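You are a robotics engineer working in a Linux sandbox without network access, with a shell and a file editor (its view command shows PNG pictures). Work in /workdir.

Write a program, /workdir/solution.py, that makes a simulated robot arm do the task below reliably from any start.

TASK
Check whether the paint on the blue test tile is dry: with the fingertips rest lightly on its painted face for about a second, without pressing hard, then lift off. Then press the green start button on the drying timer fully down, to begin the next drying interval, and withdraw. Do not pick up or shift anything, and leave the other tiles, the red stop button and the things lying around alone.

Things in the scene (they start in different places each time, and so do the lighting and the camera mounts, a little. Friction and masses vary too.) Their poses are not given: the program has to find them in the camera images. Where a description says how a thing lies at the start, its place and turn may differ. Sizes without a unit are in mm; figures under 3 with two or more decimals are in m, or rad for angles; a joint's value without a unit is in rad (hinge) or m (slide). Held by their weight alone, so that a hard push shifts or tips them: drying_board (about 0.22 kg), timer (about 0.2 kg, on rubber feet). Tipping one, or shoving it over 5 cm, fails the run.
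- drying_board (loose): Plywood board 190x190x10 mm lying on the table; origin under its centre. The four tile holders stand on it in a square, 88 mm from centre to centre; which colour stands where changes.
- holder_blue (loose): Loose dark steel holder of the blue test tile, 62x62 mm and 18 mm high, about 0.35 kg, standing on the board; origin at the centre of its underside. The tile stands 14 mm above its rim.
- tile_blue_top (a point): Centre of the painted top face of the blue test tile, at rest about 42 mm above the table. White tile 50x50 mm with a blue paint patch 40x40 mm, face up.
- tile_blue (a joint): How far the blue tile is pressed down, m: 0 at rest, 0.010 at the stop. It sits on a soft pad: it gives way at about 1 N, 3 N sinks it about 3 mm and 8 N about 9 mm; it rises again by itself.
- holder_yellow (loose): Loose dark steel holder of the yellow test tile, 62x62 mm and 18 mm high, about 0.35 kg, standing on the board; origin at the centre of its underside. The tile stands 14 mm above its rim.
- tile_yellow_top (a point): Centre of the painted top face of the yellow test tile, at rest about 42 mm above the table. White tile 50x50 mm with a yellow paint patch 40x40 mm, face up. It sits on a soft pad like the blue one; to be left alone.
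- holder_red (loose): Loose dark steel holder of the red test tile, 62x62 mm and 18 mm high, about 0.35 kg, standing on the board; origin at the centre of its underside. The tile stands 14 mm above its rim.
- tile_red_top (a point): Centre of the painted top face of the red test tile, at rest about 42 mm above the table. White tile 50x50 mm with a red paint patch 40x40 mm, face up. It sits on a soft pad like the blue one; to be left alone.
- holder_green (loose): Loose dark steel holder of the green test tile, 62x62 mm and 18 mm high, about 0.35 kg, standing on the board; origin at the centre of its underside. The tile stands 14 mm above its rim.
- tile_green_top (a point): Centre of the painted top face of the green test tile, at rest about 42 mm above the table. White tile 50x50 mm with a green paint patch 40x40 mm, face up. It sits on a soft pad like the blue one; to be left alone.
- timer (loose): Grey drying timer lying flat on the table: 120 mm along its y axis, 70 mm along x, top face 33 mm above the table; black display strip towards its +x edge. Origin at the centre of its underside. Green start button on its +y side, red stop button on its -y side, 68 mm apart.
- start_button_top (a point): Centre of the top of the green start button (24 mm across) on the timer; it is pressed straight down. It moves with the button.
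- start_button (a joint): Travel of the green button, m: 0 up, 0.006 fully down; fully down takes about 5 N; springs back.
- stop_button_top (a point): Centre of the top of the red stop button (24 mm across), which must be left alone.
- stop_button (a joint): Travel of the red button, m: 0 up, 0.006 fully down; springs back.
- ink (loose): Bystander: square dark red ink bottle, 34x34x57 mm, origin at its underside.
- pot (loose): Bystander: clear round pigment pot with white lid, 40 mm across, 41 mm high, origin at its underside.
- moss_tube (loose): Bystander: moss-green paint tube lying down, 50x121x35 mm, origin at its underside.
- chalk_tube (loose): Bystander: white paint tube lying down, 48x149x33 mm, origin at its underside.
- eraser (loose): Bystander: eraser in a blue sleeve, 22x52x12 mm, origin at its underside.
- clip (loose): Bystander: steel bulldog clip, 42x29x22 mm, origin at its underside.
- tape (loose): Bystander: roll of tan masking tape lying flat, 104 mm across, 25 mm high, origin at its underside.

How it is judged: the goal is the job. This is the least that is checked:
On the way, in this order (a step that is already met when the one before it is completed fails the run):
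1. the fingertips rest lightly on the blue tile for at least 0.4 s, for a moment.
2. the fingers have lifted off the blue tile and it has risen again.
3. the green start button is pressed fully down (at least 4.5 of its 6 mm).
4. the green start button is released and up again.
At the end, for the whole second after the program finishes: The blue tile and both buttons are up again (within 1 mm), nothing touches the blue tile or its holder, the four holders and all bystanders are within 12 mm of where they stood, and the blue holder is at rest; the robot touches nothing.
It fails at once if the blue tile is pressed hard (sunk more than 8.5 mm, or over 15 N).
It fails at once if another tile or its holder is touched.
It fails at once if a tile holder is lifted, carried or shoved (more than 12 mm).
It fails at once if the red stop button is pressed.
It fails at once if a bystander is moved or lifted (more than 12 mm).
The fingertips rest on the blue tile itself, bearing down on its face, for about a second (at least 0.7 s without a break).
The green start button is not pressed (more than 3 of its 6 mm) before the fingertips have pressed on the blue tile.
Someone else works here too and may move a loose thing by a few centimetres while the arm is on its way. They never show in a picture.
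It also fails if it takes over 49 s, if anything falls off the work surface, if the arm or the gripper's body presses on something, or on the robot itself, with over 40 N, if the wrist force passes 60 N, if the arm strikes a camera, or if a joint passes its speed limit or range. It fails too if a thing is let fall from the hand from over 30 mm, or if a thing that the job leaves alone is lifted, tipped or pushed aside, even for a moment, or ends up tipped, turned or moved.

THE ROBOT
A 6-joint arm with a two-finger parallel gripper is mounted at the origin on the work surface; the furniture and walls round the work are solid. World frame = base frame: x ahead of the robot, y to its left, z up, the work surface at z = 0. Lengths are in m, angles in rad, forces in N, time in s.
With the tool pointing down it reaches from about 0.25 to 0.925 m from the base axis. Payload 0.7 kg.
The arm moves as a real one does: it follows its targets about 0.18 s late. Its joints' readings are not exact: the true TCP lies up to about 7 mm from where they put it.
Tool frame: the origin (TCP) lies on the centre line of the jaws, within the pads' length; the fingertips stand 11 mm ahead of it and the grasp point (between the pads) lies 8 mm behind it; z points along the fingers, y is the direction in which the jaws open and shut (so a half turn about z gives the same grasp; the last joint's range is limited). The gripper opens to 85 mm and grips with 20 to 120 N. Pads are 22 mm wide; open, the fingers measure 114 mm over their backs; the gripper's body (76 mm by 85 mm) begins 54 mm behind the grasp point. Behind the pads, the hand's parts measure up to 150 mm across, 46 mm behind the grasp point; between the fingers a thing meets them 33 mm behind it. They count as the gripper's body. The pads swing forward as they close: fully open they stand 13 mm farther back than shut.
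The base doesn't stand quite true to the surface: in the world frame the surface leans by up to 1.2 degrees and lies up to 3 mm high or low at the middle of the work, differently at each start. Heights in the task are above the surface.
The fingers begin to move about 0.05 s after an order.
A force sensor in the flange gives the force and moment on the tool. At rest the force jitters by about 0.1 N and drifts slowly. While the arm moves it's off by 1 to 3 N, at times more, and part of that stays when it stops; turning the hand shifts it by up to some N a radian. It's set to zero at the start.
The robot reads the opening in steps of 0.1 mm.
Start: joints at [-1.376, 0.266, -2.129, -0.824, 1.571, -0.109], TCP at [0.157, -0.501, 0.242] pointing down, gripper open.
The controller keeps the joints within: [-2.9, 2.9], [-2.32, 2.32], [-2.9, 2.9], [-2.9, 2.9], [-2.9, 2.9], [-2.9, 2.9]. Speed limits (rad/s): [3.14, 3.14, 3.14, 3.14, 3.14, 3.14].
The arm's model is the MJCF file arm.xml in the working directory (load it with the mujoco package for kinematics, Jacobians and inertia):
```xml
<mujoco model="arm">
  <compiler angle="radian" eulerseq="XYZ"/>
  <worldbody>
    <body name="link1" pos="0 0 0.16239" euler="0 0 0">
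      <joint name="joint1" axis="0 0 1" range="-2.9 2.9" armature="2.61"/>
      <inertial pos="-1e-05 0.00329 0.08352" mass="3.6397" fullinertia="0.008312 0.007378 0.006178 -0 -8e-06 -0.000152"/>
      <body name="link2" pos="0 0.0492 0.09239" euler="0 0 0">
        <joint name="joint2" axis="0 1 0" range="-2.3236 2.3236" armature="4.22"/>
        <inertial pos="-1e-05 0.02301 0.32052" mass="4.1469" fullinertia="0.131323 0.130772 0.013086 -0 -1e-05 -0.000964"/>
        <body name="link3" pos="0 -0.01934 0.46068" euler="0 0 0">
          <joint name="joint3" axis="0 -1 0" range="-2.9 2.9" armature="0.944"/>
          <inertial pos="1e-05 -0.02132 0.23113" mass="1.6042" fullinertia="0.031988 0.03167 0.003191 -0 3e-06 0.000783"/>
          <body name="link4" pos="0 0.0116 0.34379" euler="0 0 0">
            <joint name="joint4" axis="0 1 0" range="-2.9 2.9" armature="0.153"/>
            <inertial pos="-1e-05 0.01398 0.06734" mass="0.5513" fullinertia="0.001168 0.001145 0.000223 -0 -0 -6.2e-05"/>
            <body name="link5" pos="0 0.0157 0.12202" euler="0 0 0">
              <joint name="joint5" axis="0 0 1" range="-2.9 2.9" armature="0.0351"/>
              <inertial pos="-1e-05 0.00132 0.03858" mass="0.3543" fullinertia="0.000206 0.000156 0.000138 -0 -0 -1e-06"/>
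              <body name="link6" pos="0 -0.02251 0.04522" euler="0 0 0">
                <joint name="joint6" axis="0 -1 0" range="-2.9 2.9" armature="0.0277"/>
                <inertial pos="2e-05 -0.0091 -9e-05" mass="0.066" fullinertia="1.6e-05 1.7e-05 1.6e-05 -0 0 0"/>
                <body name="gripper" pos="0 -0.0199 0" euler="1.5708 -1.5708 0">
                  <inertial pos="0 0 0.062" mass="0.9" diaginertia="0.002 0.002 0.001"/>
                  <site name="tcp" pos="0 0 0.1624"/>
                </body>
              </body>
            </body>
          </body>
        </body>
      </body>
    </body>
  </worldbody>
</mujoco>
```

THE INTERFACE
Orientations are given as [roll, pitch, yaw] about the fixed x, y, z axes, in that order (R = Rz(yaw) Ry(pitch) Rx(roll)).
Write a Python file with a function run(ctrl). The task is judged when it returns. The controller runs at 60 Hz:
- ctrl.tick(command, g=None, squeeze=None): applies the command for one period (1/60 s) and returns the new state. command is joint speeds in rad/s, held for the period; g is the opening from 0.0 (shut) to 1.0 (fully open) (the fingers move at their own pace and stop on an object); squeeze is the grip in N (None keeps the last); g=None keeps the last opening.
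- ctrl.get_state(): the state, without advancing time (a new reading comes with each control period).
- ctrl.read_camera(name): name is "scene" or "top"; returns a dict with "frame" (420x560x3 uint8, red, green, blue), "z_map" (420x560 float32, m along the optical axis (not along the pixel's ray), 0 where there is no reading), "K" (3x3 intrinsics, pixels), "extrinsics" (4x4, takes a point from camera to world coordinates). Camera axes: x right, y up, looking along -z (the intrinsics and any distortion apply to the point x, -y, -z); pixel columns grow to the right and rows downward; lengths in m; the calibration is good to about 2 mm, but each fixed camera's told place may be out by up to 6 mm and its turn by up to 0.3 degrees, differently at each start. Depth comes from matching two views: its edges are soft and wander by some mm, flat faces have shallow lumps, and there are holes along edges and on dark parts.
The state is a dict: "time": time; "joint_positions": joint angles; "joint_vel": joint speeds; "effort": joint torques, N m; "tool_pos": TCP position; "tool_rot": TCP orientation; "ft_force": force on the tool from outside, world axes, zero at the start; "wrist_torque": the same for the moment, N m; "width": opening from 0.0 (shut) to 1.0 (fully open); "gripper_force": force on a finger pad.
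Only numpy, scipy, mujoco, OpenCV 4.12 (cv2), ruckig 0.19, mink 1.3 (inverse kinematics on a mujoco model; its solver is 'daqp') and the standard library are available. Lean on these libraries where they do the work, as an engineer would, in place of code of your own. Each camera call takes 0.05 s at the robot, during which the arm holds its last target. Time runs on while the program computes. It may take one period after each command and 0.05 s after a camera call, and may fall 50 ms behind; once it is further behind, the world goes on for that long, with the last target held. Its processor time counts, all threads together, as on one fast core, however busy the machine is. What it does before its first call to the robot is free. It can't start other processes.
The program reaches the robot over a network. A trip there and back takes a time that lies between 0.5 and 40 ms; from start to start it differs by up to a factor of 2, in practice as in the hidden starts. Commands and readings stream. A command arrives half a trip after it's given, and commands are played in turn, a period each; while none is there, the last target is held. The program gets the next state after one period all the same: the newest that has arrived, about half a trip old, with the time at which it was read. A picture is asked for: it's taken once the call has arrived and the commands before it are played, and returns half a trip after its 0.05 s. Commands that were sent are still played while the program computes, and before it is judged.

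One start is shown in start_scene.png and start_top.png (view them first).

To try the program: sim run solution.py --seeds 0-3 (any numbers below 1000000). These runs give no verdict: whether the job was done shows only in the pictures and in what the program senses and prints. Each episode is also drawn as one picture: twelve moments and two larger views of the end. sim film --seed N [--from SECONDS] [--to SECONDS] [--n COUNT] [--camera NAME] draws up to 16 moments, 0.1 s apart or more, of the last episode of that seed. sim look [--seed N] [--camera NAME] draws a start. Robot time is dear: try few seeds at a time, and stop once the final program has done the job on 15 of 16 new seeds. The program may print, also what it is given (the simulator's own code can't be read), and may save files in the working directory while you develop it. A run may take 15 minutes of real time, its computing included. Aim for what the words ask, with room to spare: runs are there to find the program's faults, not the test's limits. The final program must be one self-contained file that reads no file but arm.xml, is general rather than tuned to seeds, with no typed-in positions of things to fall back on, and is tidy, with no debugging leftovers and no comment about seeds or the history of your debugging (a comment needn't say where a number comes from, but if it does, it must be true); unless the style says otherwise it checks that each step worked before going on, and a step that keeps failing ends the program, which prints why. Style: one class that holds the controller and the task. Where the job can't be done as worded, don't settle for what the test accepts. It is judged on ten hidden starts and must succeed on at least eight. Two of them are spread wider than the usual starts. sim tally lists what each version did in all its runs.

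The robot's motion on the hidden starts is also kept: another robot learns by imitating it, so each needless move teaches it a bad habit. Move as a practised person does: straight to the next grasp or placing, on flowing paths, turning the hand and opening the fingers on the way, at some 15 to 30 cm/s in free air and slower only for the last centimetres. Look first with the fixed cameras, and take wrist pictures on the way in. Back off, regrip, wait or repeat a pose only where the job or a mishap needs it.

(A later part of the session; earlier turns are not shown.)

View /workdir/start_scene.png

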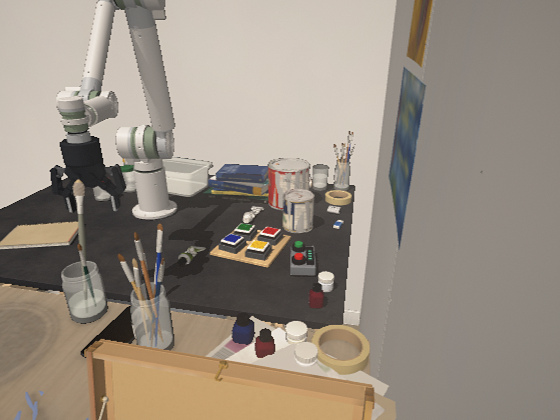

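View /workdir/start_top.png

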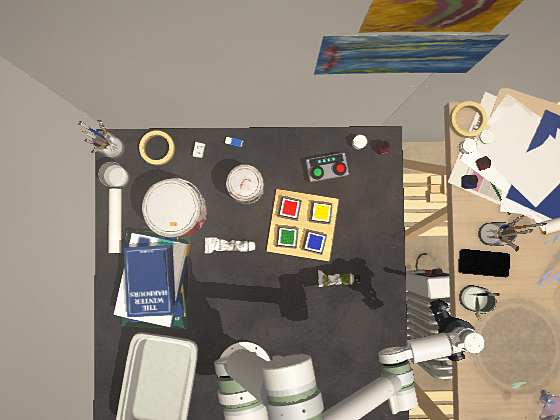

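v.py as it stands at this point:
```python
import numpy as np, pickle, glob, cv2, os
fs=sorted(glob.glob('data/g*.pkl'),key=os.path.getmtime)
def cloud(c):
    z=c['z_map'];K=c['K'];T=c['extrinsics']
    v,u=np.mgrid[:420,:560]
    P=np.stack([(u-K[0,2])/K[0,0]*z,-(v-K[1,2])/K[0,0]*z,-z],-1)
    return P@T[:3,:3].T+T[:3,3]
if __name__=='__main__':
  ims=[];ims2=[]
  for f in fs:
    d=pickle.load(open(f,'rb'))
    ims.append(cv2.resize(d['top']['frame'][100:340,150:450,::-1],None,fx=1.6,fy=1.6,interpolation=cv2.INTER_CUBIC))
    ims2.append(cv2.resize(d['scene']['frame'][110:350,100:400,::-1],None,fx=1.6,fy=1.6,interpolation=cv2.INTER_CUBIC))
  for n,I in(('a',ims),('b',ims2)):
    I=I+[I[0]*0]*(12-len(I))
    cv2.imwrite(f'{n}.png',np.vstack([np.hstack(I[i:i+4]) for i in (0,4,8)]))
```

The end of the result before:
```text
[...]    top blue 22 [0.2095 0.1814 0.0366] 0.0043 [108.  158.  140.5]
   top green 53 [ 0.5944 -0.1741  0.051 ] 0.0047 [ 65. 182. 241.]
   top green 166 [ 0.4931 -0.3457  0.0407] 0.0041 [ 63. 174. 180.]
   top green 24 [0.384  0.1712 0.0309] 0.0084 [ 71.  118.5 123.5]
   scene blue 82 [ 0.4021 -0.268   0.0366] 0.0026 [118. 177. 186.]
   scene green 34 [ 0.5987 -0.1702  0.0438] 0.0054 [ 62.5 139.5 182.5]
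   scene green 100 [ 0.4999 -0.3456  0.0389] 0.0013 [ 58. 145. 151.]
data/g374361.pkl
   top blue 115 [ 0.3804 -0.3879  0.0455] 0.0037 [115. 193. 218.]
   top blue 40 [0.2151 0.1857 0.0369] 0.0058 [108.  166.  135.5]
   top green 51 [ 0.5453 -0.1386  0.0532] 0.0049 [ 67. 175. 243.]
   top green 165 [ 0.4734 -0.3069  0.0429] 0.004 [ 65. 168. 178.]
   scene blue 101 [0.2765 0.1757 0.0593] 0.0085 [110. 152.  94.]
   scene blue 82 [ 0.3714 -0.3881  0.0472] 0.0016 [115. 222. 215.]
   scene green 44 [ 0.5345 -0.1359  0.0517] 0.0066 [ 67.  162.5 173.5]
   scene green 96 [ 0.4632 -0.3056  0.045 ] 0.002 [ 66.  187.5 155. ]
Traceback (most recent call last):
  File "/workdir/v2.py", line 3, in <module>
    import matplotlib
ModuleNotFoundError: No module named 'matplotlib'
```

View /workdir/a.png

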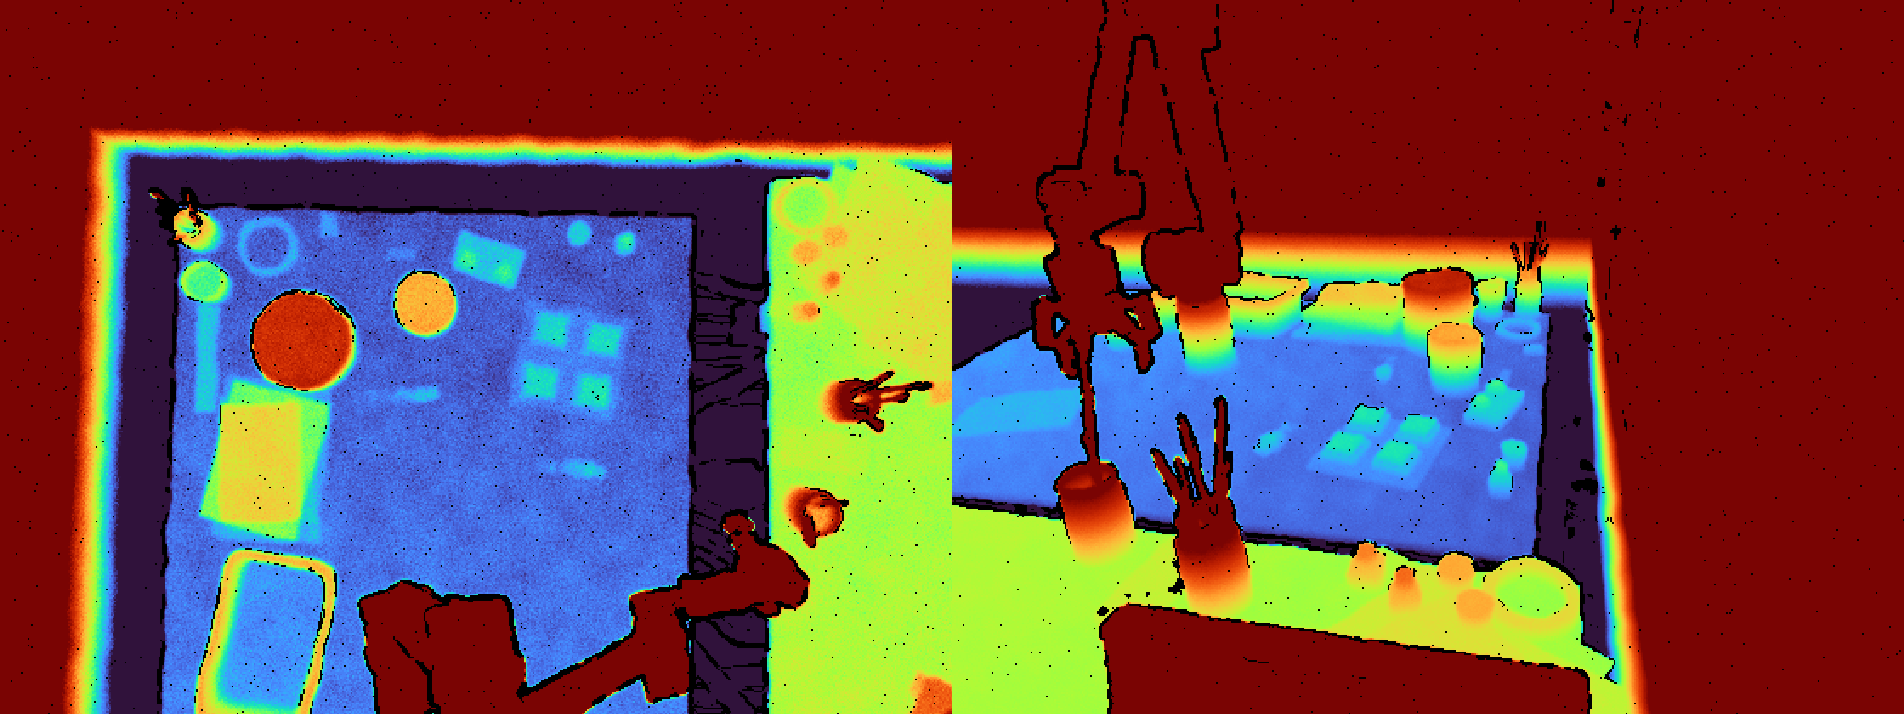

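```bash
cd /workdir; cat > ex.py <<'E'
import numpy as np, pickle, mujoco, mink, cv2
from scipy.spatial.transform import Rotation as Ro
DT=1/60
def cloud(c):
    z=c['z_map'];K=c['K'];T=c['extrinsics']
    v,u=np.mgrid[:420,:560]
    P=np.stack([(u-K[0,2])/K[0,0]*z,-(v-K[1,2])/K[0,0]*z,-z],-1)
    return P@T[:3,:3].T+T[:3,3]
def blob(c,lo,hi,amin,amax):
    P=cloud(c); hsv=cv2.cvtColor(c['frame'],cv2.COLOR_RGB2HSV).astype(int)
    ok=(c['z_map']>0)&(P[...,0]>.3)&(P[...,0]<.85)&(abs(P[...,1]+.25)<.24)&(P[...,2]>.015)&(P[...,2]<.07)
    m=((hsv[...,0]>=lo)&(hsv[...,0]<=hi)&(hsv[...,1]>110)&(hsv[...,2]>70)&ok).astype(np.uint8)
    k,l,st,_=cv2.connectedComponentsWithStats(m)
    i=max([i for i in range(1,k) if amin<st[i,4]<amax],key=lambda i:st[i,4])
    return P[l==i].mean(0)
def run(ctrl):
    m=mujoco.MjModel.from_xml_path('arm.xml'); cf=mink.Configuration(m)
    task=mink.FrameTask('tcp','site',1.,.3)
    s=ctrl.get_state(); cf.update(s['joint_positions'])
    log=[];pics=[]
    S=dict(p=s['tool_pos'].copy(),yaw=s['tool_rot'][2],s=s)
    def pic(n,tag):
        a=ctrl.get_state();c=ctrl.read_camera(n);pics.append((tag,n,c,a,ctrl.get_state()));return c
    def step(p,yaw):
        task.set_target(mink.SE3.from_rotation_and_translation(mink.SO3.from_rpy_radians(np.pi,0,yaw),p))
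        v=mink.solve_ik(cf,[task],DT,'daqp',1e-6); cf.integrate_inplace(v,DT)
        S['s']=ctrl.tick(v,g=0.);S['p']=p.copy();S['yaw']=yaw;log.append((p.copy(),cf.q.copy(),S['s']))
    def go(p,yaw,T,look=0):
        p0=S['p'];y0=S['yaw'];n=int(T*60)
        for i in range(1,n+1):
            u=i/n;u=u**3*(10-15*u+6*u*u);step(p0+(p-p0)*u,y0+(yaw-y0)*u)
            if look and i%look==0:pic('scene','way')
    def wait(T):
        for i in range(int(T*60)):step(S['p'],S['yaw'])
    def F(): return np.mean([l[2]['ft_force'][2] for l in log[-4:]])
    def down(v,th,zmin):
        n=0;f0=None
        while S['p'][2]>zmin:
            step(S['p']-[0,0,v*DT],S['yaw']);n+=1
            if n==30:f0=F()
            if f0 is not None and F()-f0>th:break
    top=pic('top','start');pic('scene','start')
    t=blob(top,110,125,50,300);b=blob(top,55,80,35,80)
    Y=-np.pi/2
    go(t+[0,0,.011+.04],Y,2.,20);wait(.5);pic('scene','hover');top=pic('top','hover')
    down(.015,2.,t[2]-.0);wait(1.2);pic('scene','touch');pic('top','touch')
    go(S['p']+[0,0,.07],Y,.7)
    go(b+[0,0,.011+.04],Y,1.5,20);wait(.5);pic('scene','hover2');pic('top','hover2')
    down(.015,8.,b[2]-.006);wait(.6);pic('scene','touch2')
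    go(S['p']+[0,0,.1],Y,1.);wait(.3);pic('top','end')
    k=int(abs(top['extrinsics'][0,3])*1e6);print(k,t,b)
    pickle.dump((log,pics),open(f'/workdir/data/e{k}.pkl','wb'))
E
sim run ex.py --seeds 0-1; ls pics
```

```text
seed 0: ran (17.05 s)
  peaks (forces smoothed over 0.04 s; joint_speed as a share of its limit): {'wrist_N': 23.35, 'joint_speed': 0.28}
  printed:
    377924 [ 0.40584272 -0.23559891  0.04032274] [ 0.62112931 -0.1758123   0.05376392]
seed 1: ran (16.47 s, 0.07 s of it while the program computed)
  peaks (forces smoothed over 0.04 s; joint_speed as a share of its limit): {'wrist_N': 25.09, 'joint_speed': 0.35}
  printed:
    405097 [ 0.47987941 -0.16284895  0.03767115] [ 0.65033464 -0.10651215  0.04298323]
seed 0 drawn, picture: /workdir/pics/film_12_0.png
seed 1 drawn, picture: /workdir/pics/film_12_1.png
2 run
film_12_0.png
film_12_1.png
```

```bash
cd /workdir; cat > v3.py <<'E'
from v import *
import sys
np.set_printoptions(precision=4,suppress=True,linewidth=170)
rows=[]
for k in (377924,405097):
    log,pics=pickle.load(open(f'data/e{k}.pkl','rb'))
    if k==377924:
      for i,(p,q,s) in enumerate(log):
        if i%6==0: print(i,round(s['time'],2),p,(s['tool_pos']-p)*1000,s['ft_force'].round(2),s['wrist_torque'].round(3),round(s['width'],3))
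    row=[];r2=[]
    for tag,n,c,a,b in pics:
        print(tag,n,a['time'],b['time'],list(c))
        if n=='scene' and tag not in('start','way'):
            T=c['extrinsics'];K=c['K'];x=T[:3,:3].T@(b['tool_pos']-T[:3,3]);u=int(K[0,2]+K[0,0]*x[0]/-x[2]);v=int(K[1,2]-K[0,0]*x[1]/-x[2])
            sl=np.s_[v-65:v+35,u-40:u+40]
            row.append(cv2.resize(c['frame'][sl][...,::-1],None,fx=5,fy=5,interpolation=0))
            h=np.clip((c['z_map'][sl]+x[2]+.1)/.2*255,0,255).astype(np.uint8);im=cv2.applyColorMap(h,cv2.COLORMAP_TURBO);im[c['z_map'][sl]==0]=0
            r2.append(cv2.resize(im,None,fx=5,fy=5,interpolation=0))
    cv2.imwrite(f'{"a" if k==377924 else "b"}.png',np.vstack([np.hstack(row),np.hstack(r2)]))
E
python v3.py
```

View /workdir/a.png

View /workdir/pics/film_12_1.png

```text
0 0.14 [ 0.157  -0.5007  0.2418] [ 0.0135  0.0173 -0.0046] [0.23 0.13 0.01] [-0.003  0.002  0.001] 1.0
6 0.24 [ 0.1574 -0.5002  0.2415] [-0.4501 -0.475   0.2686] [-0.05 -0.05 -0.06] [-0.006  0.001 -0.   ] 0.934
12 0.34 [ 0.1597 -0.4978  0.2402] [-2.6729 -2.8325  1.601 ] [-0.15 -0.01  0.05] [0.001 0.003 0.   ] 0.776
18 0.44 [ 0.1647 -0.4925  0.2372] [-7.4219 -8.9168  5.2793] [-0.54 -0.52  0.25] [-0.021  0.019  0.004] 0.604
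24 0.61 [ 0.173  -0.4836  0.2321] [-10.6451 -12.0117   6.7136] [-0.27  0.2   0.07] [ 0.001 -0.007 -0.004] 0.299
30 0.71 [ 0.185  -0.4708  0.2249] [-18.0438 -19.9645  11.1987] [-1.47 -0.93  0.46] [-0.024  0.038 -0.007] 0.114
36 0.81 [ 0.2004 -0.4545  0.2156] [-24.9869 -27.447   15.6748] [-1.25 -0.98 -0.04] [-0.041  0.031 -0.001] 0.001
42 0.97 [ 0.2188 -0.4349  0.2044] [-21.4201 -24.1374  15.8263] [-0.12  0.21 -0.53] [ 0.051 -0.054 -0.004] 0.0
48 1.07 [ 0.2396 -0.4127  0.1919] [-31.2231 -34.612   22.2261] [-0.69  0.02  0.43] [-0.047  0.045 -0.011] 0.0
54 1.18 [ 0.2621 -0.3887  0.1783] [-38.5636 -43.3446  27.2731] [ 0.12 -1.6   0.24] [-0.036  0.024 -0.   ] 0.0
60 1.34 [ 0.2853 -0.364   0.1642] [-27.1539 -31.7824  20.334 ] [ 0.56  0.35 -1.69] [ 0.002 -0.048 -0.002] 0.0
66 1.44 [ 0.3084 -0.3394  0.1503] [-33.2373 -37.0467  23.0298] [ 0.8  -1.24 -0.71] [-0.001 -0.025 -0.003] 0.0
72 1.54 [ 0.3304 -0.316   0.1369] [-38.6354 -44.1576  27.523 ] [ 0.3  -0.05  0.21] [-0.051 -0.002 -0.   ] 0.0
78 1.64 [ 0.3505 -0.2945  0.1248] [-38.1785 -43.9739  27.301 ] [ 1.91 -0.52  1.88] [-0.017 -0.049  0.005] 0.0
84 1.81 [ 0.368  -0.276   0.1142] [-23.5512 -27.3214  17.4231] [ 2.1   0.98 -1.44] [ 0.052 -0.113 -0.007] 0.0
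90 1.91 [ 0.3822 -0.2608  0.1056] [-25.4305 -29.3882  18.905 ] [ 1.78 -1.36  0.24] [-0.042 -0.031 -0.008] 0.0
96 2.01 [ 0.393  -0.2493  0.0991] [-22.2374 -26.1761  17.2592] [ 2.43 -1.22  0.25] [-0.025 -0.062 -0.007] 0.0
102 2.17 [ 0.4002 -0.2416  0.0947] [-11.6933 -10.338    7.9691] [ 1.65 -0.06 -0.41] [ 0.03  -0.104 -0.004] 0.0
108 2.27 [ 0.4042 -0.2374  0.0923] [-10.2352  -7.352    6.0668] [ 2.   -0.08  0.15] [-0.003 -0.043 -0.003] 0.0
114 2.38 [ 0.4057 -0.2358  0.0914] [-6.094  -4.9087  4.2966] [ 1.54 -1.04 -0.16] [-0.025 -0.063 -0.002] 0.0
120 2.54 [ 0.4058 -0.2356  0.0913] [-1.2266 -0.9146  1.1536] [ 1.62 -0.87 -0.15] [-0.019 -0.089 -0.   ] 0.0
126 2.64 [ 0.4058 -0.2356  0.0913] [-0.3371 -0.3912  0.6563] [ 2.29 -0.71 -0.32] [-0.021 -0.084 -0.   ] 0.0
132 2.74 [ 0.4058 -0.2356  0.0913] [-0.019  -0.3573  0.5575] [ 2.16 -0.91 -0.38] [-0.028 -0.075 -0.001] 0.0
138 2.84 [ 0.4058 -0.2356  0.0913] [ 0.1085 -0.3784  0.5198] [ 2.31 -0.93 -0.2 ] [-0.023 -0.074 -0.007] 0.0
144 2.94 [ 0.4058 -0.2356  0.0913] [ 0.1916 -0.3487  0.4787] [ 2.48 -0.77 -0.1 ] [-0.024 -0.069 -0.004] 0.0
150 3.17 [ 0.4058 -0.2356  0.0911] [ 0.2959 -0.2625  0.6609] [ 2.18 -0.89 -0.35] [-0.022 -0.07  -0.006] 0.0
156 3.27 [ 0.4058 -0.2356  0.0896] [ 0.2951 -0.2417  2.1095] [ 2.18 -0.64 -0.3 ] [-0.025 -0.078 -0.003] 0.0
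162 3.38 [ 0.4058 -0.2356  0.0881] [ 0.5133 -0.3827  3.1141] [ 1.89 -1.16 -0.1 ] [-0.023 -0.065 -0.001] 0.0
168 3.48 [ 0.4058 -0.2356  0.0866] [ 0.6865 -0.5066  3.3504] [ 2.02 -0.61  0.14] [-0.014 -0.058 -0.   ] 0.0
174 3.58 [ 0.4058 -0.2356  0.0851] [ 0.8801 -0.6575  3.4057] [ 1.94 -0.72 -0.12] [-0.023 -0.068 -0.001] 0.0
180 3.67 [ 0.4058 -0.2356  0.0836] [ 1.1033 -0.8288  3.4988] [ 1.9  -0.55 -0.16] [-0.02  -0.065 -0.002] 0.0
186 3.77 [ 0.4058 -0.2356  0.0821] [ 1.3236 -1.0024  3.6057] [ 2.14 -0.88  0.07] [-0.023 -0.068 -0.001] 0.0
192 3.88 [ 0.4058 -0.2356  0.0806] [ 1.5444 -1.1614  3.7145] [ 2.33 -0.82  0.08] [-0.018 -0.068 -0.002] 0.0
198 3.98 [ 0.4058 -0.2356  0.0791] [ 1.7706 -1.3253  3.8291] [ 2.18 -0.82  0.14] [-0.016 -0.069  0.003] 0.0
204 4.08 [ 0.4058 -0.2356  0.0776] [ 1.3156 -0.9915  3.6266] [ 2.23 -0.64  0.35] [-0.015 -0.068 -0.002] 0.0
210 4.17 [ 0.4058 -0.2356  0.0761] [ 0.8748 -0.6585  3.4231] [ 2.21 -0.75  0.17] [-0.02  -0.079  0.006] 0.0
216 4.28 [ 0.4058 -0.2356  0.0746] [ 0.6563 -0.489   3.3226] [ 2.61 -0.8   0.35] [-0.024 -0.071 -0.002] 0.0
222 4.38 [ 0.4058 -0.2356  0.0731] [ 0.5348 -0.3852  3.271 ] [ 2.03 -0.58 -0.06] [-0.024 -0.067 -0.004] 0.0
228 4.47 [ 0.4058 -0.2356  0.0716] [ 0.446  -0.3329  3.2252] [ 2.49 -0.27 -0.18] [-0.02  -0.075 -0.005] 0.0
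234 4.58 [ 0.4058 -0.2356  0.0701] [ 0.4026 -0.2974  3.2094] [ 2.23 -0.65 -0.1 ] [-0.021 -0.078  0.002] 0.0
240 4.67 [ 0.4058 -0.2356  0.0686] [ 0.3738 -0.2795  3.2006] [ 2.02 -0.75 -0.17] [-0.016 -0.072 -0.007] 0.0
246 4.78 [ 0.4058 -0.2356  0.0671] [ 0.3537 -0.2591  3.1727] [ 1.96 -1.15  0.17] [-0.025 -0.074 -0.002] 0.0
252 4.88 [ 0.4058 -0.2356  0.0656] [ 0.3438 -0.2615  3.1752] [ 2.16 -1.03 -0.06] [-0.018 -0.074 -0.002] 0.0
258 4.97 [ 0.4058 -0.2356  0.0641] [ 0.342  -0.2448  3.1735] [ 2.12 -0.94 -0.33] [-0.016 -0.066  0.007] 0.0
264 5.08 [ 0.4058 -0.2356  0.0626] [ 0.3404 -0.2423  3.1712] [ 2.35 -1.13 -0.15] [-0.028 -0.076 -0.   ] 0.0
270 5.17 [ 0.4058 -0.2356  0.0611] [ 0.3377 -0.2497  3.1794] [ 1.78 -1.36  0.14] [-0.024 -0.063  0.002] 0.0
276 5.28 [ 0.4058 -0.2356  0.0596] [ 0.3358 -0.2444  3.1756] [ 2.1  -1.09  0.13] [-0.021 -0.071  0.006] 0.0
282 5.38 [ 0.4058 -0.2356  0.0581] [ 0.33   -0.2643  3.173 ] [ 2.17 -0.34  0.18] [-0.011 -0.079  0.002] 0.0
288 5.47 [ 0.4058 -0.2356  0.0566] [ 0.3403 -0.2452  3.1733] [ 2.09 -0.79  0.22] [-0.02  -0.075  0.002] 0.0
294 5.58 [ 0.4058 -0.2356  0.0551] [ 0.3415 -0.24    3.162 ] [ 2.25 -0.67 -0.08] [-0.015 -0.079 -0.004] 0.0
300 5.67 [ 0.4058 -0.2356  0.0536] [ 0.3463 -0.2516  3.175 ] [ 2.68 -0.77  0.37] [-0.021 -0.07  -0.001] 0.0
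306 5.78 [ 0.4058 -0.2356  0.0521] [ 0.3427 -0.2514  3.171 ] [ 2.31 -0.87  0.48] [-0.026 -0.072 -0.008] 0.0
312 5.88 [ 0.4058 -0.2356  0.0506] [ 0.3457 -0.2599  3.1701] [ 2.44 -0.94  0.33] [-0.014 -0.084  0.   ] 0.0
318 5.97 [ 0.4058 -0.2356  0.0491] [ 0.3554 -0.2612  3.1917] [ 2.06 -0.6   1.36] [ 0.031 -0.017 -0.005] 0.0
324 6.08 [ 0.4058 -0.2356  0.0481] [ 0.3678 -0.2595  2.7749] [1.56 0.31 2.19] [0.145 0.036 0.008] 0.0
330 6.17 [ 0.4058 -0.2356  0.0481] [ 0.3654 -0.2469  1.3846] [1.49 0.37 3.33] [0.197 0.057 0.01 ] 0.0
336 6.28 [ 0.4058 -0.2356  0.0481] [ 0.3502 -0.2431  0.6878] [1.64 0.39 3.67] [0.219 0.04  0.004] 0.0
342 6.38 [ 0.4058 -0.2356  0.0481] [ 0.3615 -0.2449  0.5402] [1.87 0.7  3.42] [0.231 0.067 0.001] 0.0
348 6.47 [ 0.4058 -0.2356  0.0481] [ 0.3534 -0.2445  0.5081] [1.53 0.95 4.09] [0.232 0.067 0.005] 0.0
354 6.58 [ 0.4058 -0.2356  0.0481] [ 0.3514 -0.2478  0.4849] [1.66 0.44 3.69] [0.224 0.048 0.002] 0.0
360 6.67 [ 0.4058 -0.2356  0.0481] [ 0.3477 -0.2362  0.4529] [1.78 0.44 4.03] [0.197 0.02  0.007] 0.0
366 6.78 [ 0.4058 -0.2356  0.0481] [ 0.3389 -0.2316  0.4288] [2.01 0.12 3.91] [0.182 0.003 0.005] 0.0
372 6.88 [ 0.4058 -0.2356  0.0481] [ 0.3397 -0.2302  0.4311] [1.93 0.06 3.82] [ 0.172 -0.023  0.   ] 0.0
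378 6.97 [ 0.4058 -0.2356  0.0481] [ 0.3314 -0.2241  0.4051] [2.09 0.34 3.85] [ 0.164 -0.028 -0.   ] 0.0
384 7.08 [ 0.4058 -0.2356  0.0481] [ 0.3379 -0.2298  0.4022] [2.18 0.22 3.84] [ 0.158 -0.038  0.003] 0.0
390 7.17 [ 0.4058 -0.2356  0.0481] [ 0.3411 -0.2206  0.3996] [1.99 0.4  3.62] [ 0.149 -0.043 -0.003] 0.0
396 7.41 [ 0.4058 -0.2356  0.0481] [ 0.3293 -0.2244  0.3141] [1.95 0.01 3.98] [ 0.147 -0.052  0.003] 0.0
402 7.51 [ 0.4058 -0.2356  0.0516] [ 0.3251 -0.2224 -3.1769] [2.06 0.39 3.69] [ 0.145 -0.055  0.003] 0.0
408 7.61 [ 0.4058 -0.2356  0.0628] [  0.2883  -0.194  -14.3169] [ 3.22 -0.57  3.45] [ 0.001 -0.25  -0.002] -0.0
414 7.71 [ 0.4058 -0.2356  0.08  ] [ -0.8216   0.6264 -28.3706] [ 2.9  -0.91  0.07] [-0.143 -0.236 -0.004] 0.0
420 7.81 [ 0.4058 -0.2356  0.0981] [ -1.7988   1.3615 -35.5718] [ 2.9  -0.44 -1.22] [-0.034 -0.081 -0.002] 0.0
426 7.91 [ 0.4058 -0.2356  0.1117] [ -2.9984   2.2807 -33.2783] [1.83 0.66 0.23] [-0.015 -0.07   0.003] 0.0
432 8.01 [ 0.4058 -0.2356  0.1176] [ -2.7397   2.0857 -22.3315] [ 1.83 -1.2  -0.13] [-0.019 -0.073 -0.001] 0.0
438 8.11 [ 0.4059 -0.2356  0.1181] [ -2.3146   1.7328 -10.2626] [ 2.3  -0.86  0.7 ] [-0.024 -0.073  0.003] 0.0
444 8.21 [ 0.4072 -0.2352  0.118 ] [-3.13    1.0229 -4.0656] [ 1.49 -0.39  0.63] [-0.027 -0.065  0.   ] 0.0
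450 8.31 [ 0.4122 -0.2338  0.1177] [-7.2025 -0.8144 -1.7455] [ 1.67 -0.96  0.07] [-0.026 -0.051  0.004] 0.0
456 8.41 [ 0.4223 -0.231   0.1171] [-14.5786  -3.34    -0.3649] [ 1.46 -0.99 -0.16] [-0.024 -0.035 -0.005] 0.0
462 8.57 [ 0.4379 -0.2267  0.1161] [-18.3904  -5.7749   3.5744] [ 2.09 -1.2  -0.42] [-0.028 -0.06   0.005] 0.0
468 8.68 [ 0.4583 -0.221   0.1148] [-30.7755  -9.1115   4.2283] [ 1.51 -1.52 -0.63] [-0.041 -0.017  0.   ] 0.0
474 8.78 [ 0.4826 -0.2143  0.1133] [-40.1037 -11.8802   4.2793] [ 3.33 -1.1  -0.16] [-0.031 -0.033 -0.   ] 0.0
480 8.94 [ 0.509  -0.207   0.1117] [-31.9011  -9.6827   3.7078] [ 2.25 -1.21 -0.41] [-0.005 -0.147 -0.006] 0.0
486 9.04 [ 0.5357 -0.1995  0.11  ] [-43.0142 -12.1996   4.1334] [ 0.7  -1.17  0.6 ] [-0.019 -0.003 -0.   ] 0.0
492 9.14 [ 0.5609 -0.1925  0.1085] [-46.6178 -13.5315   4.6163] [ 2.39 -0.95  0.75] [-0.034 -0.048  0.001] 0.0
498 9.31 [ 0.5828 -0.1865  0.1071] [-27.3572  -8.1616   3.5397] [ 2.73 -1.5  -0.7 ] [-0.001 -0.129 -0.002] 0.0
504 9.41 [ 0.6001 -0.1817  0.1061] [-28.234   -7.8024   3.3129] [ 1.28 -0.85  1.  ] [-0.02  -0.04  -0.003] 0.0
510 9.51 [ 0.612  -0.1783  0.1053] [-25.4829  -7.0115   3.24  ] [ 1.46 -0.65 -0.33] [-0.035 -0.063 -0.002] 0.0
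516 9.61 [ 0.6186 -0.1765  0.1049] [-17.2688  -4.8044   2.8978] [ 3.63 -1.24  1.05] [-0.021 -0.087  0.002] 0.0
522 9.78 [ 0.621  -0.1759  0.1048] [-4.7169 -1.0736  1.6745] [ 2.25 -0.74  0.02] [-0.02  -0.091 -0.004] 0.0
528 9.88 [ 0.6211 -0.1758  0.1048] [-1.8951 -0.4003  1.1059] [ 1.93 -0.56 -0.  ] [-0.024 -0.077 -0.002] 0.0
534 9.97 [ 0.6211 -0.1758  0.1048] [-0.366  -0.2439  0.8962] [ 1.6  -0.92  0.12] [-0.039 -0.071 -0.003] 0.0
540 10.07 [ 0.6211 -0.1758  0.1048] [ 0.0801 -0.2549  0.7669] [ 1.58 -0.82  0.21] [-0.027 -0.068 -0.005] 0.0
546 10.18 [ 0.6211 -0.1758  0.1048] [ 0.2043 -0.286   0.7012] [ 2.1  -0.81  0.12] [-0.023 -0.065 -0.006] 0.0
552 10.28 [ 0.6211 -0.1758  0.1048] [ 0.2615 -0.2568  0.6388] [ 2.01 -1.02  0.16] [-0.025 -0.07  -0.005] 0.0
558 10.51 [ 0.6211 -0.1758  0.1043] [ 0.3306 -0.1582  1.0693] [ 2.03 -0.65  0.15] [-0.023 -0.062 -0.004] 0.0
564 10.61 [ 0.6211 -0.1758  0.1028] [ 0.3185 -0.1392  2.4559] [ 1.94 -1.01  0.05] [-0.025 -0.066  0.004] 0.0
570 10.71 [ 0.6211 -0.1758  0.1013] [ 0.1087 -0.0379  2.9728] [ 2.12 -0.99  0.36] [-0.026 -0.069  0.001] 0.0
576 10.81 [ 0.6211 -0.1758  0.0998] [0.0017 0.0072 2.9426] [ 1.88 -0.99  0.32] [-0.025 -0.07  -0.004] 0.0
582 10.91 [ 0.6211 -0.1758  0.0983] [ 0.4995 -0.1911  3.331 ] [ 2.69 -0.76  0.09] [-0.015 -0.075 -0.002] 0.0
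588 11.01 [ 0.6211 -0.1758  0.0968] [ 0.8961 -0.3366  3.6372] [ 2.27 -0.73 -0.16] [-0.024 -0.076  0.005] 0.0
594 11.11 [ 0.6211 -0.1758  0.0953] [ 1.2272 -0.4567  3.9078] [ 1.81 -0.98 -0.24] [-0.03  -0.054  0.004] 0.0
600 11.21 [ 0.6211 -0.1758  0.0938] [ 1.5247 -0.5863  4.1434] [ 1.93 -0.41 -0.32] [-0.027 -0.068  0.003] 0.0
606 11.31 [ 0.6211 -0.1758  0.0923] [ 1.7786 -0.6896  4.3316] [ 1.8  -0.9  -0.09] [-0.013 -0.06  -0.002] 0.0
612 11.41 [ 0.6211 -0.1758  0.0908] [ 1.5233 -0.5762  4.167 ] [ 2.44 -1.22 -0.3 ] [-0.021 -0.067  0.001] 0.0
618 11.51 [ 0.6211 -0.1758  0.0893] [ 0.9844 -0.3693  3.7605] [ 2.3  -0.67 -0.44] [-0.02  -0.077  0.   ] 0.0
624 11.61 [ 0.6211 -0.1758  0.0878] [ 0.7199 -0.2751  3.5764] [ 1.91 -0.82  0.25] [-0.021 -0.079  0.003] 0.0
630 11.71 [ 0.6211 -0.1758  0.0863] [ 0.5852 -0.2159  3.4856] [ 2.32 -0.8   0.43] [-0.026 -0.081 -0.008] 0.0
636 11.81 [ 0.6211 -0.1758  0.0848] [ 0.4911 -0.1742  3.4193] [ 2.27 -0.79  0.12] [-0.016 -0.082  0.001] 0.0
642 11.91 [ 0.6211 -0.1758  0.0833] [ 0.4435 -0.1668  3.3885] [ 2.62 -0.87  0.47] [-0.029 -0.084  0.001] 0.0
648 12.01 [ 0.6211 -0.1758  0.0818] [ 0.4103 -0.1526  3.3676] [ 2.38 -1.24 -0.42] [-0.028 -0.07   0.001] 0.0
654 12.11 [ 0.6211 -0.1758  0.0803] [ 0.3948 -0.141   3.3496] [ 2.45 -0.83  0.26] [-0.019 -0.078 -0.001] 0.0
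660 12.21 [ 0.6211 -0.1758  0.0788] [ 0.3773 -0.1302  3.3377] [ 2.   -0.88  0.4 ] [-0.016 -0.078  0.001] 0.0
666 12.31 [ 0.6211 -0.1758  0.0773] [ 0.3875 -0.1353  3.3571] [ 1.99 -0.52  0.3 ] [-0.014 -0.067 -0.   ] 0.0
672 12.41 [ 0.6211 -0.1758  0.0758] [ 0.3829 -0.1477  3.3435] [ 1.65 -0.42 -0.06] [-0.017 -0.066  0.   ] 0.0
678 12.51 [ 0.6211 -0.1758  0.0743] [ 0.3734 -0.1219  3.3336] [ 2.48 -0.1  -0.01] [-0.028 -0.083 -0.002] 0.0
684 12.61 [ 0.6211 -0.1758  0.0728] [ 0.3716 -0.146   3.3298] [ 2.27 -0.41  0.27] [-0.017 -0.084  0.002] 0.0
690 12.71 [ 0.6211 -0.1758  0.0713] [ 0.3737 -0.1426  3.3351] [ 2.33 -0.79  0.32] [-0.016 -0.081  0.   ] 0.0
696 12.81 [ 0.6211 -0.1758  0.0698] [ 0.3734 -0.1456  3.3353] [2.62 0.03 0.19] [-0.016 -0.083  0.007] 0.0
702 12.91 [ 0.6211 -0.1758  0.0683] [ 0.3821 -0.1377  3.3433] [ 2.23 -1.    0.07] [-0.03  -0.077  0.001] 0.0
708 13.01 [ 0.6211 -0.1758  0.0668] [ 0.376  -0.1421  3.3206] [ 2.68 -1.18  0.38] [-0.025 -0.086 -0.002] 0.0
714 13.11 [ 0.6211 -0.1758  0.0653] [ 0.3722 -0.1402  3.322 ] [ 2.42 -0.39  0.06] [-0.023 -0.076 -0.002] 0.0
720 13.21 [ 0.6211 -0.1758  0.0638] [ 0.3752 -0.1327  3.3273] [ 2.39 -0.92  0.27] [-0.031 -0.078 -0.003] 0.0
726 13.31 [ 0.6211 -0.1758  0.0623] [ 0.4175 -0.158   3.4619] [ 1.17 -0.35  1.85] [0.086 0.135 0.002] 0.0
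732 13.41 [ 0.6211 -0.1758  0.0608] [ 0.449  -0.1373  3.5808] [0.42 0.26 2.81] [0.191 0.241 0.01 ] 0.0
738 13.51 [ 0.6211 -0.1758  0.0593] [ 0.4467 -0.1438  3.6113] [-0.03  1.1   3.8 ] [0.281 0.322 0.006] 0.0
744 13.61 [ 0.6211 -0.1758  0.0578] [ 0.4716 -0.1422  3.6298] [0.05 1.15 4.63] [0.343 0.37  0.014] 0.0
750 13.71 [ 0.6211 -0.1758  0.0563] [ 0.8291 -0.2592  4.1262] [-3.09  2.21 13.15] [0.637 0.959 0.002] 0.0
756 13.81 [ 0.6211 -0.1758  0.0563] [ 1.4919 -0.5014  4.015 ] [-5.61  3.47 18.64] [ 0.848  1.376 -0.009] 0.0
762 13.91 [ 0.6211 -0.1758  0.0563] [ 1.8651 -0.642   3.937 ] [-6.28  4.2  21.37] [ 0.963  1.549 -0.009] 0.0
768 14.01 [ 0.6211 -0.1758  0.0563] [ 1.9806 -0.6222  3.9414] [-7.47  2.74 21.43] [ 0.651  1.731 -0.01 ] 0.0
774 14.11 [ 0.6211 -0.1758  0.0563] [ 2.0222 -0.6179  3.9562] [-7.28  2.85 21.44] [ 0.668  1.727 -0.014] 0.0
780 14.21 [ 0.6211 -0.1758  0.0563] [ 2.0223 -0.6236  3.9409] [-7.28  2.73 21.66] [ 0.671  1.733 -0.014] 0.0
786 14.31 [ 0.6211 -0.1758  0.0563] [ 2.0204 -0.6177  3.9324] [-7.24  2.69 21.39] [ 0.678  1.743 -0.017] 0.0
792 14.47 [ 0.6211 -0.1758  0.0571] [ 2.0326 -0.6286  3.0855] [-7.29  2.74 21.44] [ 0.674  1.745 -0.011] 0.0
798 14.57 [ 0.6211 -0.1758  0.0621] [ 2.026 -0.61  -1.854] [-7.27  2.79 21.58] [ 0.669  1.739 -0.016] 0.0
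804 14.68 [ 0.6211 -0.1758  0.0726] [  1.9608  -0.6024 -12.3564] [-5.46  2.1  20.07] [ 0.534  1.388 -0.022] 0.0
810 14.78 [ 0.6211 -0.1758  0.088 ] [  0.4729  -0.0417 -25.9408] [ 4.71 -1.96  3.45] [-0.217 -0.495  0.001] -0.0
816 14.88 [ 0.6211 -0.1758  0.1063] [ -1.5804   0.7472 -36.0011] [ 2.4  -1.47 -1.95] [-0.029 -0.088 -0.004] 0.0
822 14.97 [ 0.6211 -0.1758  0.1245] [ -2.9979   1.2793 -39.473 ] [ 1.46 -0.14 -0.83] [-0.013 -0.057  0.001] 0.0
828 15.07 [ 0.6211 -0.1758  0.14  ] [ -3.2093   1.3723 -37.3344] [ 1.78 -0.23  0.27] [-0.025 -0.073  0.003] 0.0
834 15.18 [ 0.6211 -0.1758  0.1505] [ -2.744    1.1935 -30.1193] [ 2.27 -0.07  0.35] [-0.022 -0.087 -0.002] 0.0
840 15.28 [ 0.6211 -0.1758  0.1554] [ -2.433    1.0664 -20.2782] [ 2.53 -0.75 -0.25] [-0.026 -0.078  0.002] 0.0
846 15.38 [ 0.6211 -0.1758  0.1563] [ -1.7667   0.824  -10.3326] [ 2.57 -1.32  0.23] [-0.031 -0.064 -0.004] 0.0
852 15.47 [ 0.6211 -0.1758  0.1563] [-0.8335  0.4686 -3.9488] [ 2.08 -0.87  0.  ] [-0.025 -0.065  0.002] 0.0
858 15.57 [ 0.6211 -0.1758  0.1563] [-0.4713  0.3279 -1.6944] [ 2.2  -1.2   0.13] [-0.026 -0.079 -0.004] 0.0
864 15.68 [ 0.6211 -0.1758  0.1563] [-0.2933  0.2619 -1.0042] [ 2.92 -0.78 -0.32] [-0.019 -0.08  -0.002] 0.0
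start top 0.0 0.0583 ['frame', 'z_map', 'K', 'extrinsics']
start scene 0.0583 0.125 ['frame', 'z_map', 'K', 'extrinsics']
way scene 0.4583 0.525 ['frame', 'z_map', 'K', 'extrinsics']
way scene 0.8583 0.925 ['frame', 'z_map', 'K', 'extrinsics']
way scene 1.2583 1.325 ['frame', 'z_map', 'K', 'extrinsics']
way scene 1.6583 1.725 ['frame', 'z_map', 'K', 'extrinsics']
way scene 2.0583 2.125 ['frame', 'z_map', 'K', 'extrinsics']
way scene 2.4583 2.525 ['frame', 'z_map', 'K', 'extrinsics']
hover scene 3.025 3.0917 ['frame', 'z_map', 'K', 'extrinsics']
hover top 3.0917 3.1583 ['frame', 'z_map', 'K', 'extrinsics']
touch scene 7.2417 7.3083 ['frame', 'z_map', 'K', 'extrinsics']
touch top 7.3083 7.375 ['frame', 'z_map', 'K', 'extrinsics']
way scene 8.4083 8.475 ['frame', 'z_map', 'K', 'extrinsics']
way scene 8.8083 8.875 ['frame', 'z_map', 'K', 'extrinsics']
way scene 9.2083 9.275 ['frame', 'z_map', 'K', 'extrinsics']
way scene 9.6083 9.675 ['frame', 'z_map', 'K', 'extrinsics']
hover2 scene 10.3417 10.4083 ['frame', 'z_map', 'K', 'extrinsics']
hover2 top 10.4083 10.475 ['frame', 'z_map', 'K', 'extrinsics']
touch2 scene 14.3083 14.375 ['frame', 'z_map', 'K', 'extrinsics']
end top 15.675 15.7417 ['frame', 'z_map', 'K', 'extrinsics']
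start top 0.0 0.0583 ['frame', 'z_map', 'K', 'extrinsics']
start scene 0.0583 0.1167 ['frame', 'z_map', 'K', 'extrinsics']
way scene 0.45 0.5083 ['frame', 'z_map', 'K', 'extrinsics']
way scene 0.8417 0.9 ['frame', 'z_map', 'K', 'extrinsics']
way scene 1.2333 1.2917 ['frame', 'z_map', 'K', 'extrinsics']
way scene 1.625 1.6917 ['frame', 'z_map', 'K', 'extrinsics']
way scene 2.025 2.0917 ['frame', 'z_map', 'K', 'extrinsics']
way scene 2.425 2.4917 ['frame', 'z_map', 'K', 'extrinsics']
hover scene 2.9917 3.0583 ['frame', 'z_map', 'K', 'extrinsics']
hover top 3.0583 3.1167 ['frame', 'z_map', 'K', 'extrinsics']
touch scene 7.1 7.1667 ['frame', 'z_map', 'K', 'extrinsics']
touch top 7.1667 7.225 ['frame', 'z_map', 'K', 'extrinsics']
way scene 8.2583 8.3167 ['frame', 'z_map', 'K', 'extrinsics']
way scene 8.65 8.7083 ['frame', 'z_map', 'K', 'extrinsics']
way scene 9.0417 9.1 ['frame', 'z_map', 'K', 'extrinsics']
way scene 9.4333 9.4917 ['frame', 'z_map', 'K', 'extrinsics']
hover2 scene 10.1583 10.225 ['frame', 'z_map', 'K', 'extrinsics']
hover2 top 10.225 10.2833 ['frame', 'z_map', 'K', 'extrinsics']
touch2 scene 13.6667 13.7333 ['frame', 'z_map', 'K', 'extrinsics']
end top 15.0333 15.1 ['frame', 'z_map', 'K', 'extrinsics']
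```

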